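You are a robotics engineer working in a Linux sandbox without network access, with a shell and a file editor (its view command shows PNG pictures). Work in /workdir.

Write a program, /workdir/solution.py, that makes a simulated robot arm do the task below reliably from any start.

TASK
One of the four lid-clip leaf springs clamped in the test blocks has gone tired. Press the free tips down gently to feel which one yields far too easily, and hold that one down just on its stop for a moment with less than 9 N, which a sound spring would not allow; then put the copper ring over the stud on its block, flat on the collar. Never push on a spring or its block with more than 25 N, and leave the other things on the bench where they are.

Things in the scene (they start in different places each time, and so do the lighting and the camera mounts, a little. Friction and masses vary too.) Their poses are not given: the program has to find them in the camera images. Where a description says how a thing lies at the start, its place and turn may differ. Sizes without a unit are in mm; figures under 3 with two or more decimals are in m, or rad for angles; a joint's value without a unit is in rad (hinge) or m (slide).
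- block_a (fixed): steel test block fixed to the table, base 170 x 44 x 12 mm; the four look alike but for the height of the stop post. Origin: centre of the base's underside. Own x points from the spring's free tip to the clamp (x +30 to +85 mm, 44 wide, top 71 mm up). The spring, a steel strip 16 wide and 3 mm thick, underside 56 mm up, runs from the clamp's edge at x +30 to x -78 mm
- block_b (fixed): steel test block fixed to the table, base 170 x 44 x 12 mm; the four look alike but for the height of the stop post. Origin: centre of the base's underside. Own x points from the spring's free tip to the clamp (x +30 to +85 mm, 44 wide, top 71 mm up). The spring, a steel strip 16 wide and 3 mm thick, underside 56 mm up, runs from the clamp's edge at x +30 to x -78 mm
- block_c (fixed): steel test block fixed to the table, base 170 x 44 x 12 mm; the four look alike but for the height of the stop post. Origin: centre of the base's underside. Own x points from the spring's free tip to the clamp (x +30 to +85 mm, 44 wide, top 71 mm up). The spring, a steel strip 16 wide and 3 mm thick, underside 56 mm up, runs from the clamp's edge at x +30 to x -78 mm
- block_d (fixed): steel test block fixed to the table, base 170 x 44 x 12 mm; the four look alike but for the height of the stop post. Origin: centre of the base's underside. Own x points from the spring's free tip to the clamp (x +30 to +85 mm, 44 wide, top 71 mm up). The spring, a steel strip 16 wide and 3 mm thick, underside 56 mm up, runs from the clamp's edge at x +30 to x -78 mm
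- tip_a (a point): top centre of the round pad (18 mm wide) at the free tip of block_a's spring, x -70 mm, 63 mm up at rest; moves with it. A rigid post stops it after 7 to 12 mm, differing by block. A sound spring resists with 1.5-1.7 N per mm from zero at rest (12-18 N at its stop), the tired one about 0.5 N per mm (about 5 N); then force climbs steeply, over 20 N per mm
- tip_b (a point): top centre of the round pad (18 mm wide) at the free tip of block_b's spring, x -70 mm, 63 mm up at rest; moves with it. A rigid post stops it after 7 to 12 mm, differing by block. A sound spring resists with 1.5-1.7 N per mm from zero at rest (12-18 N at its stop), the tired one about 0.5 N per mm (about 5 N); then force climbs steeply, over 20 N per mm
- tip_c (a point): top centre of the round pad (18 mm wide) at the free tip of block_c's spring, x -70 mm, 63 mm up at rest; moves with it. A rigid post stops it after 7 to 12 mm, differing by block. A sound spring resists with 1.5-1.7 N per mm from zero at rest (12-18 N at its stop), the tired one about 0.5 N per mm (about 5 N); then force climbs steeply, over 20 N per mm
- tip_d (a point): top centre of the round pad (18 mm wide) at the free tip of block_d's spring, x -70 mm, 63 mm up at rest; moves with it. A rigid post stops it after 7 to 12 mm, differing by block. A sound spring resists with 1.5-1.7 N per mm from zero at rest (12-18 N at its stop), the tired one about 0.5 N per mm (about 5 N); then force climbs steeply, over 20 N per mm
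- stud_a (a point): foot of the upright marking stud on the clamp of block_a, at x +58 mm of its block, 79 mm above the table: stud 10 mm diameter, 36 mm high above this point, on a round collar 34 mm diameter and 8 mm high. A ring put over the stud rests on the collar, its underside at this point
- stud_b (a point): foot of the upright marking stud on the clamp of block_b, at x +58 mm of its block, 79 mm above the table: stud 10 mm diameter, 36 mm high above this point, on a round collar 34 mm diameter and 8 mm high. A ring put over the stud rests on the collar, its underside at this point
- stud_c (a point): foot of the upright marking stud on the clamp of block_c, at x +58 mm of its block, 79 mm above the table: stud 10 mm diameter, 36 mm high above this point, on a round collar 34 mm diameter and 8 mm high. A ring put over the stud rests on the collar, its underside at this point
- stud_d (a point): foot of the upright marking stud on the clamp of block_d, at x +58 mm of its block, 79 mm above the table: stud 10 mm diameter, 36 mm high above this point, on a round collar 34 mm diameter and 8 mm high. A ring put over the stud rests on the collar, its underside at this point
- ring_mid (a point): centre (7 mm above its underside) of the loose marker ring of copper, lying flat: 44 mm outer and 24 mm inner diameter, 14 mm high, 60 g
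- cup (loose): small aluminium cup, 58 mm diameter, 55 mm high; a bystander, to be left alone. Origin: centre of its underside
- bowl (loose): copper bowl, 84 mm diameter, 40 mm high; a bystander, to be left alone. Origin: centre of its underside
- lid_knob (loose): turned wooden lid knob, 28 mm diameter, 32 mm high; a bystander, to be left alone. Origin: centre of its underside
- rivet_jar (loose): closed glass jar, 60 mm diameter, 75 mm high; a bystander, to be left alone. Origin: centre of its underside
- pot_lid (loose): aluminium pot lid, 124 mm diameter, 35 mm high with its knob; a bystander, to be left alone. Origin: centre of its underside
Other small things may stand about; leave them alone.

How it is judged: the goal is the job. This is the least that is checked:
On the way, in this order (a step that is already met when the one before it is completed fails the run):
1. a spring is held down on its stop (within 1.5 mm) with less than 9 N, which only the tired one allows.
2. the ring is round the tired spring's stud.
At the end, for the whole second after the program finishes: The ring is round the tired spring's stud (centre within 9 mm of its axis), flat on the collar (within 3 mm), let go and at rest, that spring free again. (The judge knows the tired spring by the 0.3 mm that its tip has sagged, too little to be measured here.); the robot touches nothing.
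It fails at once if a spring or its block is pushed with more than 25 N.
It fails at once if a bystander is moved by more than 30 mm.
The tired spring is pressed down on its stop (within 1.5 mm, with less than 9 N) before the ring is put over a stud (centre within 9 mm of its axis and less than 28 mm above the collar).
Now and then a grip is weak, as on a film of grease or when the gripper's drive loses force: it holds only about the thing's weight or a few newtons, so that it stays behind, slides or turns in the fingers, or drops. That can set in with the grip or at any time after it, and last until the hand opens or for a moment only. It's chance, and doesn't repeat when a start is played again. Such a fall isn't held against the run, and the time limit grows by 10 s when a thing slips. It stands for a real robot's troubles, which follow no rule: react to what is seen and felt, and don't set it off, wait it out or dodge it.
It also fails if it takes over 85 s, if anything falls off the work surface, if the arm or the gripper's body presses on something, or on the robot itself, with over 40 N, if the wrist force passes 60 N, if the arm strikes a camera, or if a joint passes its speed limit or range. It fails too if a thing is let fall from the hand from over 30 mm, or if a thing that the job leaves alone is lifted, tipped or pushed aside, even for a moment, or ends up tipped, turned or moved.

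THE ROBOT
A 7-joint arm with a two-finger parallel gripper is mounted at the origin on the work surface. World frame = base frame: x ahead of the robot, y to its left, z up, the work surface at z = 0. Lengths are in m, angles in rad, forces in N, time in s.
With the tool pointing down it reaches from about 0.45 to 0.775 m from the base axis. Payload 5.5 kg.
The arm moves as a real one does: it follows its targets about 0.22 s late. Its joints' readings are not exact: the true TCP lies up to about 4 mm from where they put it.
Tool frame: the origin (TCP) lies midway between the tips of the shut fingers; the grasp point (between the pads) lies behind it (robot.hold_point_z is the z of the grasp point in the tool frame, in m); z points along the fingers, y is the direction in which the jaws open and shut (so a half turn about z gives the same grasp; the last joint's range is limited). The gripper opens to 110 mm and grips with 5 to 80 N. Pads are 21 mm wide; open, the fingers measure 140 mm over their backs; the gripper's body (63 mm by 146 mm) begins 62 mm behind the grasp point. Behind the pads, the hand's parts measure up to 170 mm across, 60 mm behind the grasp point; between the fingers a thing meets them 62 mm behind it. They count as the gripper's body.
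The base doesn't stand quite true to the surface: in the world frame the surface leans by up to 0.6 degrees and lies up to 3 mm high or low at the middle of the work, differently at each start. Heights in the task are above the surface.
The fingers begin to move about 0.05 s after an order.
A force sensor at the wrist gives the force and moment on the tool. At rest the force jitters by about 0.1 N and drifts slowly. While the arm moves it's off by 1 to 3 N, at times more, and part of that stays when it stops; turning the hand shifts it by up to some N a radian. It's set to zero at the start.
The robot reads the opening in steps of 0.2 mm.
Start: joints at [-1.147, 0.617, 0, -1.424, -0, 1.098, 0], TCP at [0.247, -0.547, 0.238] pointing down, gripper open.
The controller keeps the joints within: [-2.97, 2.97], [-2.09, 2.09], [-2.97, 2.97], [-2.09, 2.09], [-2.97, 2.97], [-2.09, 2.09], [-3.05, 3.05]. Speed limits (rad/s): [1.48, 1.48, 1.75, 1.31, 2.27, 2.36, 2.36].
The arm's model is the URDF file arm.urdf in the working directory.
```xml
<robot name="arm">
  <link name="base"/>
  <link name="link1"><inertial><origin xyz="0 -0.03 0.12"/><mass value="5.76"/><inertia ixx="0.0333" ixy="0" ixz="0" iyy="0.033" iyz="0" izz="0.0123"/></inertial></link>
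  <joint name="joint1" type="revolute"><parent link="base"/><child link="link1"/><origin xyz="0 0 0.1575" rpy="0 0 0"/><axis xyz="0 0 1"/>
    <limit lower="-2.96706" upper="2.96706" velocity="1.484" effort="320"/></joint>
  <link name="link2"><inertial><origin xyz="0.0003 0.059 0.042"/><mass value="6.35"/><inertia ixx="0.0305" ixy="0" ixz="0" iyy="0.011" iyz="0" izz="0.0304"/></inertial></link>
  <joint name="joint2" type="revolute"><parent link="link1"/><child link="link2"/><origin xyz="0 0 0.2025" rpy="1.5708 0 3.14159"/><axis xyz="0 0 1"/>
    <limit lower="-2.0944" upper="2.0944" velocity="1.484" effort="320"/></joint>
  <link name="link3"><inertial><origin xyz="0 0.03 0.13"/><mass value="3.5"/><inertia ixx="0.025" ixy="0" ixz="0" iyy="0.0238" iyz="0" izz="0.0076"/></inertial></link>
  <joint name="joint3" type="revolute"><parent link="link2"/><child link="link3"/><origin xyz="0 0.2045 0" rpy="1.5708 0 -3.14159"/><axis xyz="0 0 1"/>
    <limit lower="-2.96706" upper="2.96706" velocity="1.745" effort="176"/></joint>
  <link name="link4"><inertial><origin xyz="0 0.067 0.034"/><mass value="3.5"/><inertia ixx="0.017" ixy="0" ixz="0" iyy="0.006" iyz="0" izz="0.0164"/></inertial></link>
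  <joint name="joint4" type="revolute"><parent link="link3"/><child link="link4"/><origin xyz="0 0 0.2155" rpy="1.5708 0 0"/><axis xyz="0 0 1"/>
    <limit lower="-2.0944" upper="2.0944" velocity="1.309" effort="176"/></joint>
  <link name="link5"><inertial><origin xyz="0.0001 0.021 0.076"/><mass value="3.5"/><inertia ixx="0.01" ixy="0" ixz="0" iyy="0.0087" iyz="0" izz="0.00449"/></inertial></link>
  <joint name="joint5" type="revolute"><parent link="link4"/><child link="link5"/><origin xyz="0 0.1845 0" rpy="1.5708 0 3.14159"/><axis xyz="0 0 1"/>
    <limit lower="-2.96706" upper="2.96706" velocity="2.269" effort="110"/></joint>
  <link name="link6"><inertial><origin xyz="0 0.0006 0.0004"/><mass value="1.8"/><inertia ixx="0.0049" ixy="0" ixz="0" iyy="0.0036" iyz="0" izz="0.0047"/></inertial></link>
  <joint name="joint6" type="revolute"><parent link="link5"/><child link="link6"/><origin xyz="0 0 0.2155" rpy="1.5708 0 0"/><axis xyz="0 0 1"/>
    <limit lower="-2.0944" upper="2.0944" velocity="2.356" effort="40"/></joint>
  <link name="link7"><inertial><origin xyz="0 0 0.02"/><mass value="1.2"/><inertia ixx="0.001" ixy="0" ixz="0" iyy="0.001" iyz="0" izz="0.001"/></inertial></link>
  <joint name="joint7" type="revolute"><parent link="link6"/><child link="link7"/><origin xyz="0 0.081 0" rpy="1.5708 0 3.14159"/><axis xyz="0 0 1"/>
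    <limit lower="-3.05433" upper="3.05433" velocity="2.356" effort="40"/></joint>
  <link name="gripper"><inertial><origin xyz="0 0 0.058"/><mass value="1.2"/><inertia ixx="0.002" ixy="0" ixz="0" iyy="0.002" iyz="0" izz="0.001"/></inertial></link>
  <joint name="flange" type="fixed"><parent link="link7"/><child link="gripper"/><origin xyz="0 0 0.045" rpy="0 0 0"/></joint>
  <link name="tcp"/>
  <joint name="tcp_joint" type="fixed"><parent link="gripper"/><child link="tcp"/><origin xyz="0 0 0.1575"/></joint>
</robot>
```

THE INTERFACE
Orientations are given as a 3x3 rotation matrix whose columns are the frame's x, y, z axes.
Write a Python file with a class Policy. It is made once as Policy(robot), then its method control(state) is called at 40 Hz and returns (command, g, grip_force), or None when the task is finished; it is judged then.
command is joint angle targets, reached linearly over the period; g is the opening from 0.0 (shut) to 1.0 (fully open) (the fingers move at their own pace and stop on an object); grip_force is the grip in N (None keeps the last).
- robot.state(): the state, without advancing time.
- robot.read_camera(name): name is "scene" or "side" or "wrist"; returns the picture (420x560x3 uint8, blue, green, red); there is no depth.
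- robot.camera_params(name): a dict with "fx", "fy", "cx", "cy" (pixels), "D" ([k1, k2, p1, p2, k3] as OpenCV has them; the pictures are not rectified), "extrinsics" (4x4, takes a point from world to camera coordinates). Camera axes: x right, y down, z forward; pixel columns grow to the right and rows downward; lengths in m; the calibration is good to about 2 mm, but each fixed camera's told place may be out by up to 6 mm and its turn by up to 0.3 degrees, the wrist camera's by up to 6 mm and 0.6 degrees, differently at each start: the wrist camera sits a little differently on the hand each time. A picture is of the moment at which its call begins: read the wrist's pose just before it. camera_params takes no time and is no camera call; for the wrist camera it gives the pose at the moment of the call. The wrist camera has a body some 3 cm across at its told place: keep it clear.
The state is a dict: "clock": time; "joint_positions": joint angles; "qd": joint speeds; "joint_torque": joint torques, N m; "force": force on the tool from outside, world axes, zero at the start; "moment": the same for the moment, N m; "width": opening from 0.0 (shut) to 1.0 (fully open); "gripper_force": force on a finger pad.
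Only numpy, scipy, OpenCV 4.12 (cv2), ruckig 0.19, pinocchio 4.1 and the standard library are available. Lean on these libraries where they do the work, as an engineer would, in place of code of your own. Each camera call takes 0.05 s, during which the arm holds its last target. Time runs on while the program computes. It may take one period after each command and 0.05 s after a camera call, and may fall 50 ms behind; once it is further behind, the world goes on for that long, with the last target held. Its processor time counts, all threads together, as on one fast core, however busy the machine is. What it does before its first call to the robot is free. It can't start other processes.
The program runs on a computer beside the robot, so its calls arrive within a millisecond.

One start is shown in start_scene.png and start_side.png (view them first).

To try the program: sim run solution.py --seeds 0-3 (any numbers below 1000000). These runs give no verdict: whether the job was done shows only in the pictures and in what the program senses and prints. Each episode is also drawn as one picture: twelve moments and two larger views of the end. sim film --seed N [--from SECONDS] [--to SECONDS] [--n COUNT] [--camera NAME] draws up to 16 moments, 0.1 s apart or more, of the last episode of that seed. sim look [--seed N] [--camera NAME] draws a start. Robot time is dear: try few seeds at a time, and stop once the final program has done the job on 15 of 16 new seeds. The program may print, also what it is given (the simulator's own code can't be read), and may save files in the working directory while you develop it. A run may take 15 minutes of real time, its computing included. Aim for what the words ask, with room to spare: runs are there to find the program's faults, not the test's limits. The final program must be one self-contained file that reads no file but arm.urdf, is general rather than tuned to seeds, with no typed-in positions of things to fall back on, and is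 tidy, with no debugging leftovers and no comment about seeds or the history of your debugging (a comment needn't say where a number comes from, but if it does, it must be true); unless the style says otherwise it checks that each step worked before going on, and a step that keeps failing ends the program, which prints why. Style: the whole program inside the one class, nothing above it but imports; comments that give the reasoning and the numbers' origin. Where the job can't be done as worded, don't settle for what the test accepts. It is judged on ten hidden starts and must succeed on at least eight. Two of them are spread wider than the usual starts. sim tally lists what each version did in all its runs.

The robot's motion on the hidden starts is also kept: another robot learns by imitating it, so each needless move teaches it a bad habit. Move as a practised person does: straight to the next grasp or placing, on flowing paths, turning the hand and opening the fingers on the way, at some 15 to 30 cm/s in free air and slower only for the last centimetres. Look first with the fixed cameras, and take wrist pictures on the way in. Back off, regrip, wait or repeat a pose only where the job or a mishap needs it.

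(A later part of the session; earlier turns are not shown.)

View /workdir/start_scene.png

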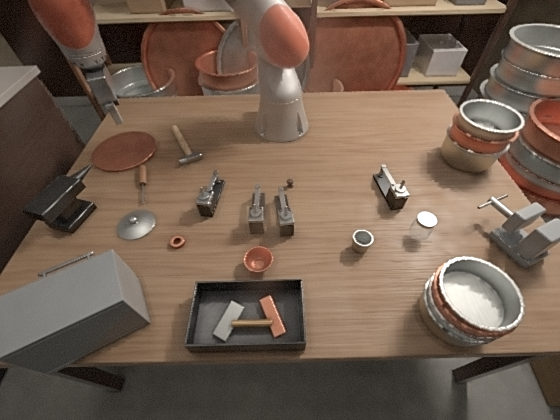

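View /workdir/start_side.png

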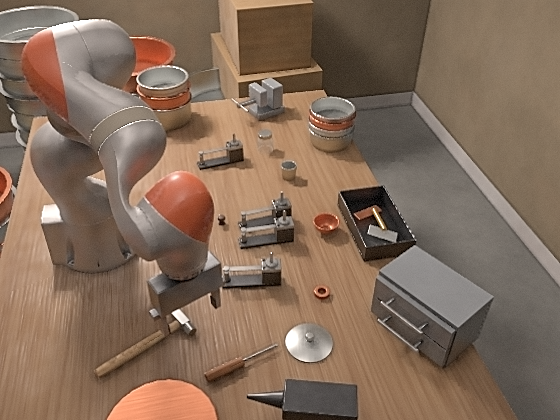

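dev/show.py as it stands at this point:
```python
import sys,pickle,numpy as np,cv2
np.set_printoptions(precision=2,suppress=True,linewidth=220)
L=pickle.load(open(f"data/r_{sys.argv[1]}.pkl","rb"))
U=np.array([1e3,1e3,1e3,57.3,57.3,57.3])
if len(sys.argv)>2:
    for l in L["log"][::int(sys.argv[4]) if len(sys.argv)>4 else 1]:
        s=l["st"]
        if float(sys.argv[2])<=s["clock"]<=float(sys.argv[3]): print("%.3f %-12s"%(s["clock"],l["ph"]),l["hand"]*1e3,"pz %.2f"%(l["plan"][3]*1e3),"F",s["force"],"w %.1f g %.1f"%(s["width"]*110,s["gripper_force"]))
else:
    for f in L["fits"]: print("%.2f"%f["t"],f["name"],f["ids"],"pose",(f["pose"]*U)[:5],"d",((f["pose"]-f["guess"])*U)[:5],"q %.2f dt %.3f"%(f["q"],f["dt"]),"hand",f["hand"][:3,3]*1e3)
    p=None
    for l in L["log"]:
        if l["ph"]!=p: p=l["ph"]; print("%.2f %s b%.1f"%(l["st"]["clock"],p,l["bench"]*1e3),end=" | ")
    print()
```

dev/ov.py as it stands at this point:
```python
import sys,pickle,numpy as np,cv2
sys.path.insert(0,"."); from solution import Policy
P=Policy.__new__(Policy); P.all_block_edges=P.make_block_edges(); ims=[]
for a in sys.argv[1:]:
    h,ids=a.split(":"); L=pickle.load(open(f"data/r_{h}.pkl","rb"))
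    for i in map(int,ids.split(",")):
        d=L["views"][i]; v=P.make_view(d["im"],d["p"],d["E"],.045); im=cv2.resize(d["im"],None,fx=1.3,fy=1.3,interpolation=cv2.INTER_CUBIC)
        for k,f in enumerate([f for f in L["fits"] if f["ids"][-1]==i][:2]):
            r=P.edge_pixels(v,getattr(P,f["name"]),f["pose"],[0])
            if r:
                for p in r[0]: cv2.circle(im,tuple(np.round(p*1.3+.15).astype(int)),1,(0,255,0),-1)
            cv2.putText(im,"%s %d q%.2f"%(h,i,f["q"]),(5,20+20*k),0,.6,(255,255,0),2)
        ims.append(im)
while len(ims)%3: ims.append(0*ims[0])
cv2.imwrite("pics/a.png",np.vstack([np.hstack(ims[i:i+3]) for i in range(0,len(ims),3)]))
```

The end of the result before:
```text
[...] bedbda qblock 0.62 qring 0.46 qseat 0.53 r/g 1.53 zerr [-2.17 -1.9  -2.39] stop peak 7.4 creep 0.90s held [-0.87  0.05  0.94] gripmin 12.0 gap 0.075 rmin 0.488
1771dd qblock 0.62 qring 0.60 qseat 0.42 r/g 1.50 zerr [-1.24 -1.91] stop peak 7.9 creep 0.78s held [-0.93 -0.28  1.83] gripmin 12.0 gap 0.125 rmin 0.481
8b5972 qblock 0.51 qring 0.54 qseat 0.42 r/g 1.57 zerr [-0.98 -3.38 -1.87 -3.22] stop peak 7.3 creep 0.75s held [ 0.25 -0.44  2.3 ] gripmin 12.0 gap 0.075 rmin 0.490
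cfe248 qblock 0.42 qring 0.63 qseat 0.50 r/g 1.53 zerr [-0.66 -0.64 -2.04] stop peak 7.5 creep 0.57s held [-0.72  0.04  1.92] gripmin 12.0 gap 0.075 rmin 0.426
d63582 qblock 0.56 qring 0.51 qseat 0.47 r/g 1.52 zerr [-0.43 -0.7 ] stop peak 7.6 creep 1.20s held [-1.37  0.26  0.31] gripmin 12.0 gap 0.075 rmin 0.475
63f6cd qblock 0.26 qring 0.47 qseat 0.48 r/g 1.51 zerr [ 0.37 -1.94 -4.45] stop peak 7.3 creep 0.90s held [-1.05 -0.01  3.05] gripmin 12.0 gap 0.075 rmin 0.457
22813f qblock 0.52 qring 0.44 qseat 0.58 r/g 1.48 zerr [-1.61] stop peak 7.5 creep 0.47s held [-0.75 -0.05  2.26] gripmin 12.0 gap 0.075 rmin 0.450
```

```bash
cd /workdir; python3 dev/show.py 63f6cd | head -14 | cut -c1-170; cat > dev/t7.py <<'E'
import sys,pickle,numpy as np
sys.path.insert(0,"."); from solution import Policy
class R:
    d=pickle.load(open("data/s0.pkl","rb"))
    def state(s): return s.d["state"]
P=Policy(R()); np.set_printoptions(precision=2,suppress=True)
for z in (.003,.05,.145):
    for rs in (np.linspace(.6,.35,26),np.linspace(.6,.83,24)):
        q=np.array([0,.8,0,-1.4,0,.9,0]); worst=0
        for r in rs:
            for _ in range(2): q=P.inverse(r,0,z,1.5,q)
            worst=max(worst,np.linalg.norm(P.forward(q)[:3,3]-(r,0,z)))
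        print(z,round(r,2),q,"err mm %.2f"%(worst*1e3))
E
python3 dev/t7.py; sed -n 1,480p solution.py
```

```text
1.74 block_edges [3] pose [ 474.43 -218.78   -2.26   -8.36    0.  ] d [-1.32 -1.01 -2.26 -0.55  0.  ] q 0.41 dt 0.128 hand [ 355.58 -320.06  160.96]
1.99 block_edges [3, 4] pose [ 474.17 -222.2    -0.87   -8.38    0.  ] d [-0.26 -3.42  1.39 -0.01  0.  ] q 0.34 dt 0.100 hand [ 382.1  -262.47  142.03]
4.52 block_edges [5] pose [635.01 -12.14  -1.55   7.92   0.  ] d [ 2.25  0.87 -0.31  0.38  0.  ] q 0.36 dt 0.012 hand [ 486.18 -117.18  143.85]
4.77 block_edges [5, 6] pose [634.69 -13.26  -4.03   7.49   0.  ] d [-0.32 -1.12 -2.48 -0.43  0.  ] q 0.42 dt 0.040 hand [527.63 -67.98 139.24]
6.89 block_edges [7] pose [627.39 153.37  -1.52  -6.14   0.  ] d [ 2.37  2.51  0.57 -0.86  0.  ] q 0.42 dt 0.040 hand [562.64  39.99 142.41]
7.14 block_edges [7, 8] pose [626.3  154.09  -7.06  -5.85   0.  ] d [-1.09  0.72 -5.54  0.29  0.  ] q 0.40 dt 0.056 hand [560.57 104.08 138.17]
12.87 block_edges [7, 8] pose [627.39 153.93  -2.6   -5.9    0.  ] d [ 1.09 -0.16  0.   -0.06  0.  ] q 0.39 dt 0.027 hand [560.57 104.08 138.17]
13.44 ring_edges [9] pose [577.59 288.81   4.76   0.     0.  ] d [4.27 5.34 0.37 0.   0.  ] q 0.55 dt 0.020 hand [559.91 176.54 126.3 ]
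13.69 ring_edges [9, 10] pose [578.33 289.01   4.07   0.     0.  ] d [ 0.74  0.2  -0.7   0.    0.  ] q 0.47 dt 0.016 hand [568.33 232.11 138.21]
14.04 ring_edges [9, 10, 11] pose [578.14 286.48   2.27   0.     0.  ] d [-0.19 -2.53 -1.8   0.    0.  ] q 0.55 dt 0.032 hand [578.8  287.81  91.23]
15.84 ring_edges [12] pose [612.12 243.35 144.58  -3.67   2.54] d [-1.01  0.02  0.16  0.    2.54] q 0.63 dt 0.024 hand [613.14 243.33 141.43]
15.84 block_edges [12] pose [627.22 153.57  -2.6   -5.68   0.  ] d [-0.17 -0.36  0.    0.22  0.  ] q 0.27 dt 0.020 hand [613.14 243.33 141.43]
16.09 ring_edges [13] pose [650.69 193.26 145.51  -3.7    2.46] d [-0.03  0.04 -0.1   0.    2.46] q 0.58 dt 0.012 hand [651.73 193.2  142.45]
16.09 block_edges [13] pose [628.74 152.57  -2.6   -5.66   0.  ] d [ 1.35 -1.36  0.    0.25  0.  ] q 0.26 dt 0.012 hand [651.73 193.2  142.45]
0.003 0.35 [-0.    0.79  0.   -2.04 -0.    0.58 -1.5 ] err mm 0.00
0.003 0.83 [ 0.    1.38  0.   -0.6   0.    0.99 -1.5 ] err mm 0.00
0.05 0.35 [-0.    0.67  0.   -2.05 -0.    0.68 -1.5 ] err mm 0.00
0.05 0.83 [ 0.    1.31  0.   -0.62  0.    1.03 -1.5 ] err mm 0.00
0.145 0.35 [-0.    0.45  0.   -2.05 -0.    0.91 -1.5 ] err mm 0.00
0.145 0.83 [ 0.    1.19  0.   -0.61  0.    1.16 -1.5 ] err mm 0.00
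from types import SimpleNamespace

import cv2
import numpy as np
import pinocchio as pin
import ruckig


class Policy:
    """Feel for the tired leaf spring, hold it on its stop, and mark its block with the ring.

    The fixed cameras find the blocks and the ring to about a centimetre. Wrist pictures taken on
    the way in bring that to a millimetre or two, and the force sensor settles the heights. The job
    is a generator that `control` advances once a period; it only aims two jerk-limited tracks, one
    level and one vertical, whose overlap rounds the corners of every move.

    Units are m, rad, N and s. A pose is (x, y, z, yaw, pitch, roll). The "hand" frame is the tool
    frame turned half round y, so that its z points up and its x towards the wrist camera.
    """

    # The block in its own frame, from the task sheet: the low and high corners of base, clamp
    # and strip, then the top of the pad and the foot of the stud.
    BLOCK = np.array([[[-.085, -.022, 0], [.085, .022, .012]],
                      [[.030, -.022, 0], [.085, .022, .071]],
                      [[-.078, -.008, .056], [.030, .008, .059]]])
    TIP = np.array([-.070, 0, .063])
    STUD = np.array([.058, 0, .079])
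    STUD_HEIGHT = .036
    RING_OUT, RING_IN, RING_HALF = .022, .012, .007

    # The gripper, from the task sheet; the pads' length and thickness were measured in wrist pictures.
    STROKE, FINGER_HALF, FINGER_THICK, FINGER_LENGTH = .110, .0105, .015, .0725
    PAD_LENGTH, PAD_THICK = .026, .003
    HAND_MASS = 2.4     # last link and gripper in arm.urdf; the sensor reads their inertia as force
    HAND = np.diag([-1., 1., -1., 1.])

    PERIOD = .025
    LEAD = .12          # the slower of the arm's two measured lags; aiming this far ahead cancels it
    GIVE = 1e-5         # m per N by which the arm was measured to yield to a push from below
    SPEED = .28         # in free air
    TRAVEL = .145       # fingertip height that carries the ring some 25 mm above the studs (115 mm)
    OPEN = .066         # 11 mm of room on each side of the ring
    GRASP_HEIGHT = .004     # fingertips above the bench: the pads then cover 10 of the ring's 14 mm
    GRIP = 12.          # 20 times the ring's weight, yet it slides before it can load a block much
    MATCH = .3          # edge match in wrist pictures: true fits score about 0.4 to 0.8, others up to 0.25

    class Failure(Exception):
        """A step that kept failing."""

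    class Track:
        """A jerk-limited motion that can be given a new target at any moment."""

        def __init__(self, position):
            count = len(position)
            self.planner, self.path = ruckig.Ruckig(count), ruckig.Trajectory(count)
            self.request = ruckig.InputParameter(count)
            self.request.synchronization = ruckig.Synchronization.Phase
            self.halt(position)

        def halt(self, position):
            """Drop the plan and stand at `position`."""
            self.position = self.target = np.array(position, float)
            self.velocity = self.acceleration = np.zeros(len(position))
            self.time = self.duration = 0.
            self.planned = False

        def aim(self, target, speed, acceleration, end_velocity=0., at_least=None):
            """Plan to `target`; with an `end_velocity` the motion carries on beyond it."""
            request, ones = self.request, np.ones(len(self.position))
            self.target = target * ones
            request.current_position, request.current_velocity = self.position, self.velocity
            request.current_acceleration = self.acceleration
            request.target_position, request.target_velocity = self.target, end_velocity * ones
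            request.max_velocity, request.max_acceleration = speed * ones, acceleration * ones
            request.max_jerk = 8 * acceleration * ones
            request.minimum_duration = at_least
            self.planner.calculate(request, self.path)
            self.time, self.duration, self.planned = 0., self.path.duration, True

        def creep(self, velocity):
            """Drop the plan and go on at a small steady speed."""
            self.halt(self.position)
            self.velocity = self.velocity + velocity

        def advance(self, seconds):
            self.time += seconds
            if self.planned:
                self.position, self.velocity, self.acceleration = map(np.array, self.path.at_time(self.time))
            else:
                self.position = self.position + seconds * self.velocity

        @property
        def time_left(self):
            return max(self.duration - self.time, 0.)

    def __init__(self, robot):
        cv2.setNumThreads(1)
        self.robot = robot
        self.model = pin.buildModelFromUrdf("arm.urdf")
        self.data = self.model.createData()
        self.tcp = self.model.getFrameId("tcp")
        self.all_block_edges = self.make_block_edges()
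        self.block_kernels = self.make_block_kernels()

        self.state, self.climb = None, 0.
        self.sense(robot.state())
        self.joints = np.array(self.state["joint_positions"])
        self.sweep = self.Track([*self.hand[:2, 3], self.yaw()])    # x, y, yaw
        self.lift = self.Track([self.hand[2, 3]])                   # z
        self.gap, self.clock = self.STROKE, self.state["clock"]
        self.bench, self.felt_at = 0., None     # the work surface's height, and where that was felt
        self.ruled_out = []                     # places that looked like the ring only from afar
        self.script = self.run()

    def control(self, state):
        self.sense(state)
        if next(self.script, True):
            return None
        # A picture takes time. The plan keeps up with the clock so that the arm does not stall.
        now = self.robot.state()["clock"]
        step, self.clock = np.clip(now - self.clock, self.PERIOD, 3 * self.PERIOD), now
        for track in (self.sweep, self.lift):
            track.advance(step)
        x, y, yaw = self.sweep.position + self.LEAD * self.sweep.velocity
        z, = self.lift.position + self.LEAD * self.lift.velocity
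        self.joints = self.inverse(x, y, z, yaw, self.joints)
        return self.joints, self.gap / self.STROKE, self.GRIP

    # ------------------------------------------------------------------ the job

    def run(self):
        try:
            self.survey()
            tired = yield from self.find_tired_spring()
            yield from self.mark(tired)
        except self.Failure as reason:
            print("Stopped:", reason)
            self.sweep.halt([*self.hand[:2, 3], self.yaw()])
        yield from self.rise()

    def survey(self):
        """Calibrate the wrist camera and find the blocks and the ring, before the arm moves."""
        self.calibrate_wrist()
        for _ in range(3):
            self.fixed_views = [self.fixed_view("scene"), self.fixed_view("side")]
            self.blocks = self.find_blocks(self.fixed_views)
            if len(self.blocks) == 4:
                break
        else:
            print(f"Only {len(self.blocks)} of the four blocks are in sight; trying those.")
        self.ring = self.find_ring(self.fixed_views)

    def find_tired_spring(self):
        """Feel the springs, nearest first, until one yields; hold that one on its stop."""
        self.gap = 0.
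        for _ in range(2):
            untried = list(self.blocks)
            while untried:
                untried.sort(key=lambda b: np.linalg.norm(self.point(b, self.TIP) - self.hand[:3, 3]))
                block, views = untried.pop(0), []
                from_afar = block[:2].copy()
                if not (yield from self.reach_tip(block, views)):
                    print("A block was not recognised from close by; passing it over.")
                    continue
                spring = yield from self.feel_spring(block)
                if spring is None:
                    print("A spring's tip was not felt where it was seen.")
                    continue
                # Most of the fixed cameras' error is common to all things, so pass the correction on.
                for other in untried + ([] if self.ring is None else [self.ring]):
                    other[:2] += block[:2] - from_afar
                print(f"Spring at y = {block[1]:+.2f} m: {spring.rate / 1000:.2f} N/mm.")
                # About midway between the tired spring's 0.5 N/mm and a sound one's 1.5 to 1.7.
                if spring.rate < 1100 and (yield from self.hold_on_stop(spring)):
                    # With its height felt, the same pictures place the block, and its stud, better.
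                    self.refine(block, views, self.block_edges, (.005, .005, 0, .02, 0, 0))
                    return block
        raise self.Failure("no spring could be held on its stop with less than 9 N.")

    def reach_tip(self, block, views):
        """Bring the shut fingers over a block's pad, refining its pose on the way."""
        # Along the block, with the camera outward, the wrist picture shows the most of it.
        yaw = self.nearest_half_turn(block[3], np.arctan2(block[1], block[0]))
        block[2] = self.bench

        def look():
            views.append(self.wrist_view())
            return self.refine(block, views, self.block_edges, (.022, .022, .007, .09, 0, 0))

        return (yield from self.approach(lambda: self.point(block, self.TIP), yaw, look, clear_of=.075, sink=True))

    def feel_spring(self, block):
        """Press the pad down a few mm and return the spring's line of force, or None."""
        doubt = self.bench_doubt(self.point(block, self.TIP))
        block[2] = np.clip(block[2], self.bench - doubt, self.bench + doubt)
        tip = self.point(block, self.TIP)
        slow_from = tip[2] + .007       # twice the largest error found in a height from the wrist camera
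        self.lift.aim(slow_from, self.SPEED, 1., -.012)
        trace = []
        while self.height > slow_from - .028:
            yield
            trace.append((self.height, self.force))
            if len(trace) < 6:
                continue
            spring = self.fit_spring([point for point in trace if point[0] < slow_from + .012] or trace)
            depth = spring.top - self.height
            # 3 mm is 5 N on a sound spring, and 2 N is at most 5 mm on the tired one: enough to
            # tell them apart, and short of the nearest stop (7 mm).
            enough = self.lift.time_left == 0 and depth > .003 and spring.rate * depth > 2
            if enough or self.force - np.median(np.array(trace)[:, 1]) > 7:
                if not 200 < spring.rate < 4000:
                    return None
                self.bench = block[2] = spring.top - self.TIP[2]
                self.felt_at = tip
                return spring
        return None

    @staticmethod
    def fit_spring(trace):
        """Fit force = zero + rate * depth below top to (height, force) readings.

        The readings above the pad give the sensor's zero, which moves by newtons between presses.
        """
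        heights, forces = np.transpose(trace)
        tops = heights.min() + np.arange(.0005, .015, .0001)
        depths = np.maximum(tops[:, None] - heights, 0)
        centred = depths - depths.mean(1, keepdims=True)
        rates = np.maximum(centred @ forces, 0) / ((centred ** 2).sum(1) + 1e-12)
        best = (rates * (centred @ forces)).argmax()
        return SimpleNamespace(top=tops[best], rate=rates[best], trace=list(trace),
                               zero=forces.mean() - rates[best] * depths[best].mean())

    def hold_on_stop(self, spring):
        """Ease the soft spring onto its stop and keep it there; False if no stop is felt."""
        # No stop is nearer than 7 mm, so the first 6 go at the probing speed.
        self.lift.aim(min(spring.top - .0062, self.lift.position[0] - .0005), .012, .3, -.0016)
        held, since_met = 0., None
        while held < .8:
            yield
            depth, load = spring.top - self.height, self.force - spring.zero
            own = spring.rate * depth       # what the spring alone pushes back with
            if depth > .0145 or own > 7.5 or (since_met or 0) > 4:
                print("No stop was felt under that spring.")
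                return False
            if since_met is not None:
                since_met += self.PERIOD
                held = held + self.PERIOD if own + .3 < load < 8.5 else 0.
                if since_met > .25:
                    # Keep 1 N on the stop. At its 25 N/mm this gain settles in 0.4 s without ringing.
                    self.lift.halt(self.lift.position + 1e-4 * (load - own - 1) * self.PERIOD)
            elif load - own > .6 and depth > .005:
                self.lift.halt([self.height - self.GIVE * load])
                since_met = 0.
            else:
                spring = self.fit_spring(spring.trace + [(self.height, self.force)])
                if self.lift.time_left == 0:
                    # Meeting the stop was measured to add about 0.6 N plus 2 N per mm/s before the
                    # arm halts, so slow down as the spring's own force rises, for a peak under 8 N.
                    self.lift.creep(-np.clip((7 - own) / 2000, .0004, .0016))
        print(f"Held on its stop, {depth * 1000:.1f} mm down, with {load:.1f} N.")
        return True

    def bench_doubt(self, place):
        """How far the surface at `place` may lie from `bench`: it leans by up to 0.6 degrees."""
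        if self.felt_at is None:
            return .010     # 3 mm of its own, 3 from the lean and the arm's 4
        return .001 + .0105 * np.linalg.norm(place[:2] - self.felt_at[:2])

    def mark(self, block):
        """Put the ring over the block's stud, finding it again whenever it gets away."""
        for _ in range(5):
            if self.ring is None:
                yield from self.search_for_ring(block)
                if self.ring is None:
                    return
            if (yield from self.pick_ring()):
                yield from self.place_ring(block)
                yield from self.rise(wait=False)
                if self.ring_is_seated(block, self.wrist_view()):
                    return
            self.ring = None
        raise self.Failure("the ring could not be put on the collar in five tries.")

    def pick_ring(self):
        """Grasp the ring from above; True once it is between the pads."""
        ring, views = self.ring, []
        ring[2] = self.bench + self.RING_HALF

        def look():
            views.append(self.wrist_view())
            return self.refine(ring, views, self.ring_edges, (.022, .022, .008, 0, 0, 0))

        def level():
            # The ring may lie on top of something, but not lower than the bench can be.
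            underside = max(ring[2] - self.RING_HALF, self.bench - self.bench_doubt(ring))
            return underside + self.GRASP_HEIGHT

        yaw = self.grasp_yaw(ring)
        if not (yield from self.approach(lambda: ring, yaw, look, clear_of=.075, gap=self.OPEN, sink=True)):
            print("The ring is not where it was seen.")
            self.ruled_out.append(ring[:2])
            return False
        self.lift.aim(level() + .005, self.SPEED, 1., -.03)
        while self.height > ring[2] + .09:
            yield
        if look():      # a last picture from half way down
            self.steer(ring)
        free = self.force
        while self.lift.time_left > 0 and self.force - free < 6:
            yield
        self.lift.aim(level(), .03, 1.)
        while self.height > level() + .001 and self.force - free < 6:
            yield
        if self.force - free >= 6:
            self.lift.halt([self.height + .002])
            if self.height > ring[2] + .003:
                print("The hand met something above the ring.")
                return False
            yield from self.pause(.2)

        self.gap, self.picked_at = 0., np.r_[self.sweep.target, self.lift.target]
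        yield from self.pause(.15)
        before = np.inf
        while before - self.width > .0003:      # until the fingers stall
            before = self.width
            yield
        if not self.holding() or self.width > 2 * self.RING_OUT + .004:
            print("The grasp missed the ring.")
            yield from self.let_go()
            return False
        self.held = np.array([0, 0, ring[2] - self.height])     # the ring's centre in the hand frame
        return True

    def place_ring(self, block):
        """Carry the ring to the stud, lower it until the collar is felt, and let go."""
        # Any turn of the hand will do, so keep it unless that winds the wrist far round.
        bearing, views = np.arctan2(block[1], block[0]), []
        yaw = np.clip(self.sweep.target[2], bearing - 1.9, bearing + 1.9)

        def goal():
            return self.point(block, self.STUD) + (0, 0, self.RING_HALF) - self.point((0, 0, 0, yaw, 0, 0), self.held)

        def look():
            view = self.wrist_view()
            if not self.measure_held_ring(view):
                return False
            # The block is known from the press already, so a failed fit here does no harm.
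            views.append(view)
            self.refine(block, views, self.block_edges, (.005, .005, 0, .02, 0, 0))
            return True

        for _ in range(3):
            square = yield from self.approach(goal, yaw, look, clear_of=.07, go_on=self.holding)
            if not square:
                break
            while self.sweep.time_left > .2:    # the ring reaches the stud's top 0.35 s into the descent
                yield
            seat = goal()[2]
            yield from self.set_down(seat + .003, seat - .007)
            if self.height < seat + .012 or not self.holding():
                break
            print("The ring caught on the stud; lining it up again.")
        else:
            square = False
        if self.holding() and not square:
            print("The ring does not sit well in the fingers; setting it down to grasp it afresh.")
            x, y, old_yaw, z = self.picked_at
            yield from self.approach(lambda: (x, y), old_yaw, lambda: True, clear_of=.12, go_on=self.holding)
            yield from self.set_down(z + .018, z - .002, speed=.01)
        if not self.holding():
            print("The ring slipped out of the fingers.")
        yield from self.let_go()

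    def set_down(self, slow_from, lowest, speed=.005):
        """Lower the ring until it is felt to rest on something."""
        self.lift.aim(slow_from, .15, .6, -speed)
        forces = [self.force]
        while self.holding() and self.height > lowest:
            yield
            # The sensor is off by a newton or two at speed, so the fine threshold waits for the creep.
            if self.force - np.median(forces[-8:]) > (1.2 if self.lift.time > self.lift.duration + .1 else 4):
                break
            forces.append(self.force)
        self.lift.halt([self.height + .0003])       # makes up for the arm's running on

    def let_go(self):
        self.gap = self.OPEN
        self.brake()
        for _ in range(40):
            yield
            if self.width > self.OPEN - .01:
                break

    def search_for_ring(self, block):
        """Find the ring again, first from here and then with the arm swung out of the cameras' way.

        Leaves `ring` None if it turns out to be on the collar.
        """
        bearing = np.arctan2(self.hand[1, 3], self.hand[0, 3])
        for aside in (0, .5, -.5):
            if aside:
                turn = bearing + aside
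                spot = .5 * np.array([np.cos(turn), np.sin(turn)])
                yield from self.approach(lambda: spot, turn, lambda: True, clear_of=.12)
            yield from self.rise()
            yield from self.pause(.3)       # a dropped ring needs a moment to come to rest
            self.fixed_views = [self.fixed_view("scene"), self.fixed_view("side")]
            wrist = self.wrist_view()
            if self.ring_is_seated(block, wrist):
                return
            self.ring = self.find_ring(self.fixed_views + [wrist])
            if self.ring is not None:
                return
        raise self.Failure("the ring is nowhere to be seen lying within reach.")

    def holding(self):
        return self.width > 2 * self.RING_OUT - .005

    # ------------------------------------------------------------------ motion

    def approach(self, goal, yaw, look, clear_of, gap=None, sink=False, go_on=lambda: True):
        """Arc over to `goal()` at travel height, correcting it by two `look()`s on the way in.

        The sideways move starts at the height `clear_of`, and the hand is above the studs before it
        has gone 2 cm. With `sink`, the descent starts at the first good look. Returns while the
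        hand is still closing in, so that the next move blends in; True if the last look was good.
        """
        travel = self.bench + self.TRAVEL
        self.lift.aim(travel, self.SPEED, 1.2)
        while go_on() and self.lift.position[0] < self.bench + clear_of:
            yield
        if not go_on():
            return False
        self.gap = self.gap if gap is None else gap
        target = np.array([*goal()[:2], yaw])
        self.limits = self.sweep_limits(self.sweep.position, target)
        self.sweep.aim(target, *self.limits)
        if self.lift.position[0] > travel + .02:        # coming from above: glide down
            self.lift.aim(travel, self.SPEED, .5, at_least=max(self.sweep.duration - .3, .1))

        free, seen = np.array(self.state["force"]), False
        for tries, time_left in enumerate((.55, .3, 0, 0)):
            while go_on() and (self.sweep.time_left > time_left or not seen and self.height < travel - .025):
                if np.linalg.norm(self.state["force"] - free) > 18:
                    raise self.Failure("the hand ran into something on its way.")
                yield
            if not go_on():
                return False
            seen = look()
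            if seen:
                self.steer(goal())
            if seen and tries:
                break
            if sink:
                # Only down to the studs' height, and no sooner than the hand gets to the goal.
                self.lift.aim(travel - .03 if seen else travel, self.SPEED, 1., at_least=self.sweep.time_left + .05)
            yield
        return seen

    def sweep_limits(self, start, target):
        """Speed and acceleration per axis for a straight move that keeps every joint under 75 %."""
        change = abs(target - start)
        path = [self.joints]
        for x, y, yaw in np.linspace(start, target, 9):
            path.append(self.inverse(x, y, self.TRAVEL, yaw, path[-1]))
        by_joints = 8 * (abs(np.diff(path[1:], axis=0)) / self.model.velocityLimit).max() / .75
        seconds = max(np.hypot(*change[:2]) / self.SPEED, by_joints, .3)
        speed = np.maximum(change / seconds, (.08, .08, .3))
        return speed, 3.5 * speed

    def steer(self, point):
        """Bend the running move to a corrected goal, without hurrying it."""
        speed, acceleration = self.limits
        self.sweep.aim(np.array([*point[:2], self.sweep.target[2]]), speed, 1.5 * acceleration,
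                       at_least=max(self.sweep.time_left, .01))

    def brake(self):
        if self.sweep.time_left > 0:
            speed, acceleration = self.limits
            self.sweep.aim(self.sweep.position + .2 * self.sweep.velocity, speed, 1.5 * acceleration)
```

```bash
cd /workdir; python3 dev/ov.py 63f6cd:3,4,5,8,12,13
```

View /workdir/pics/a.png

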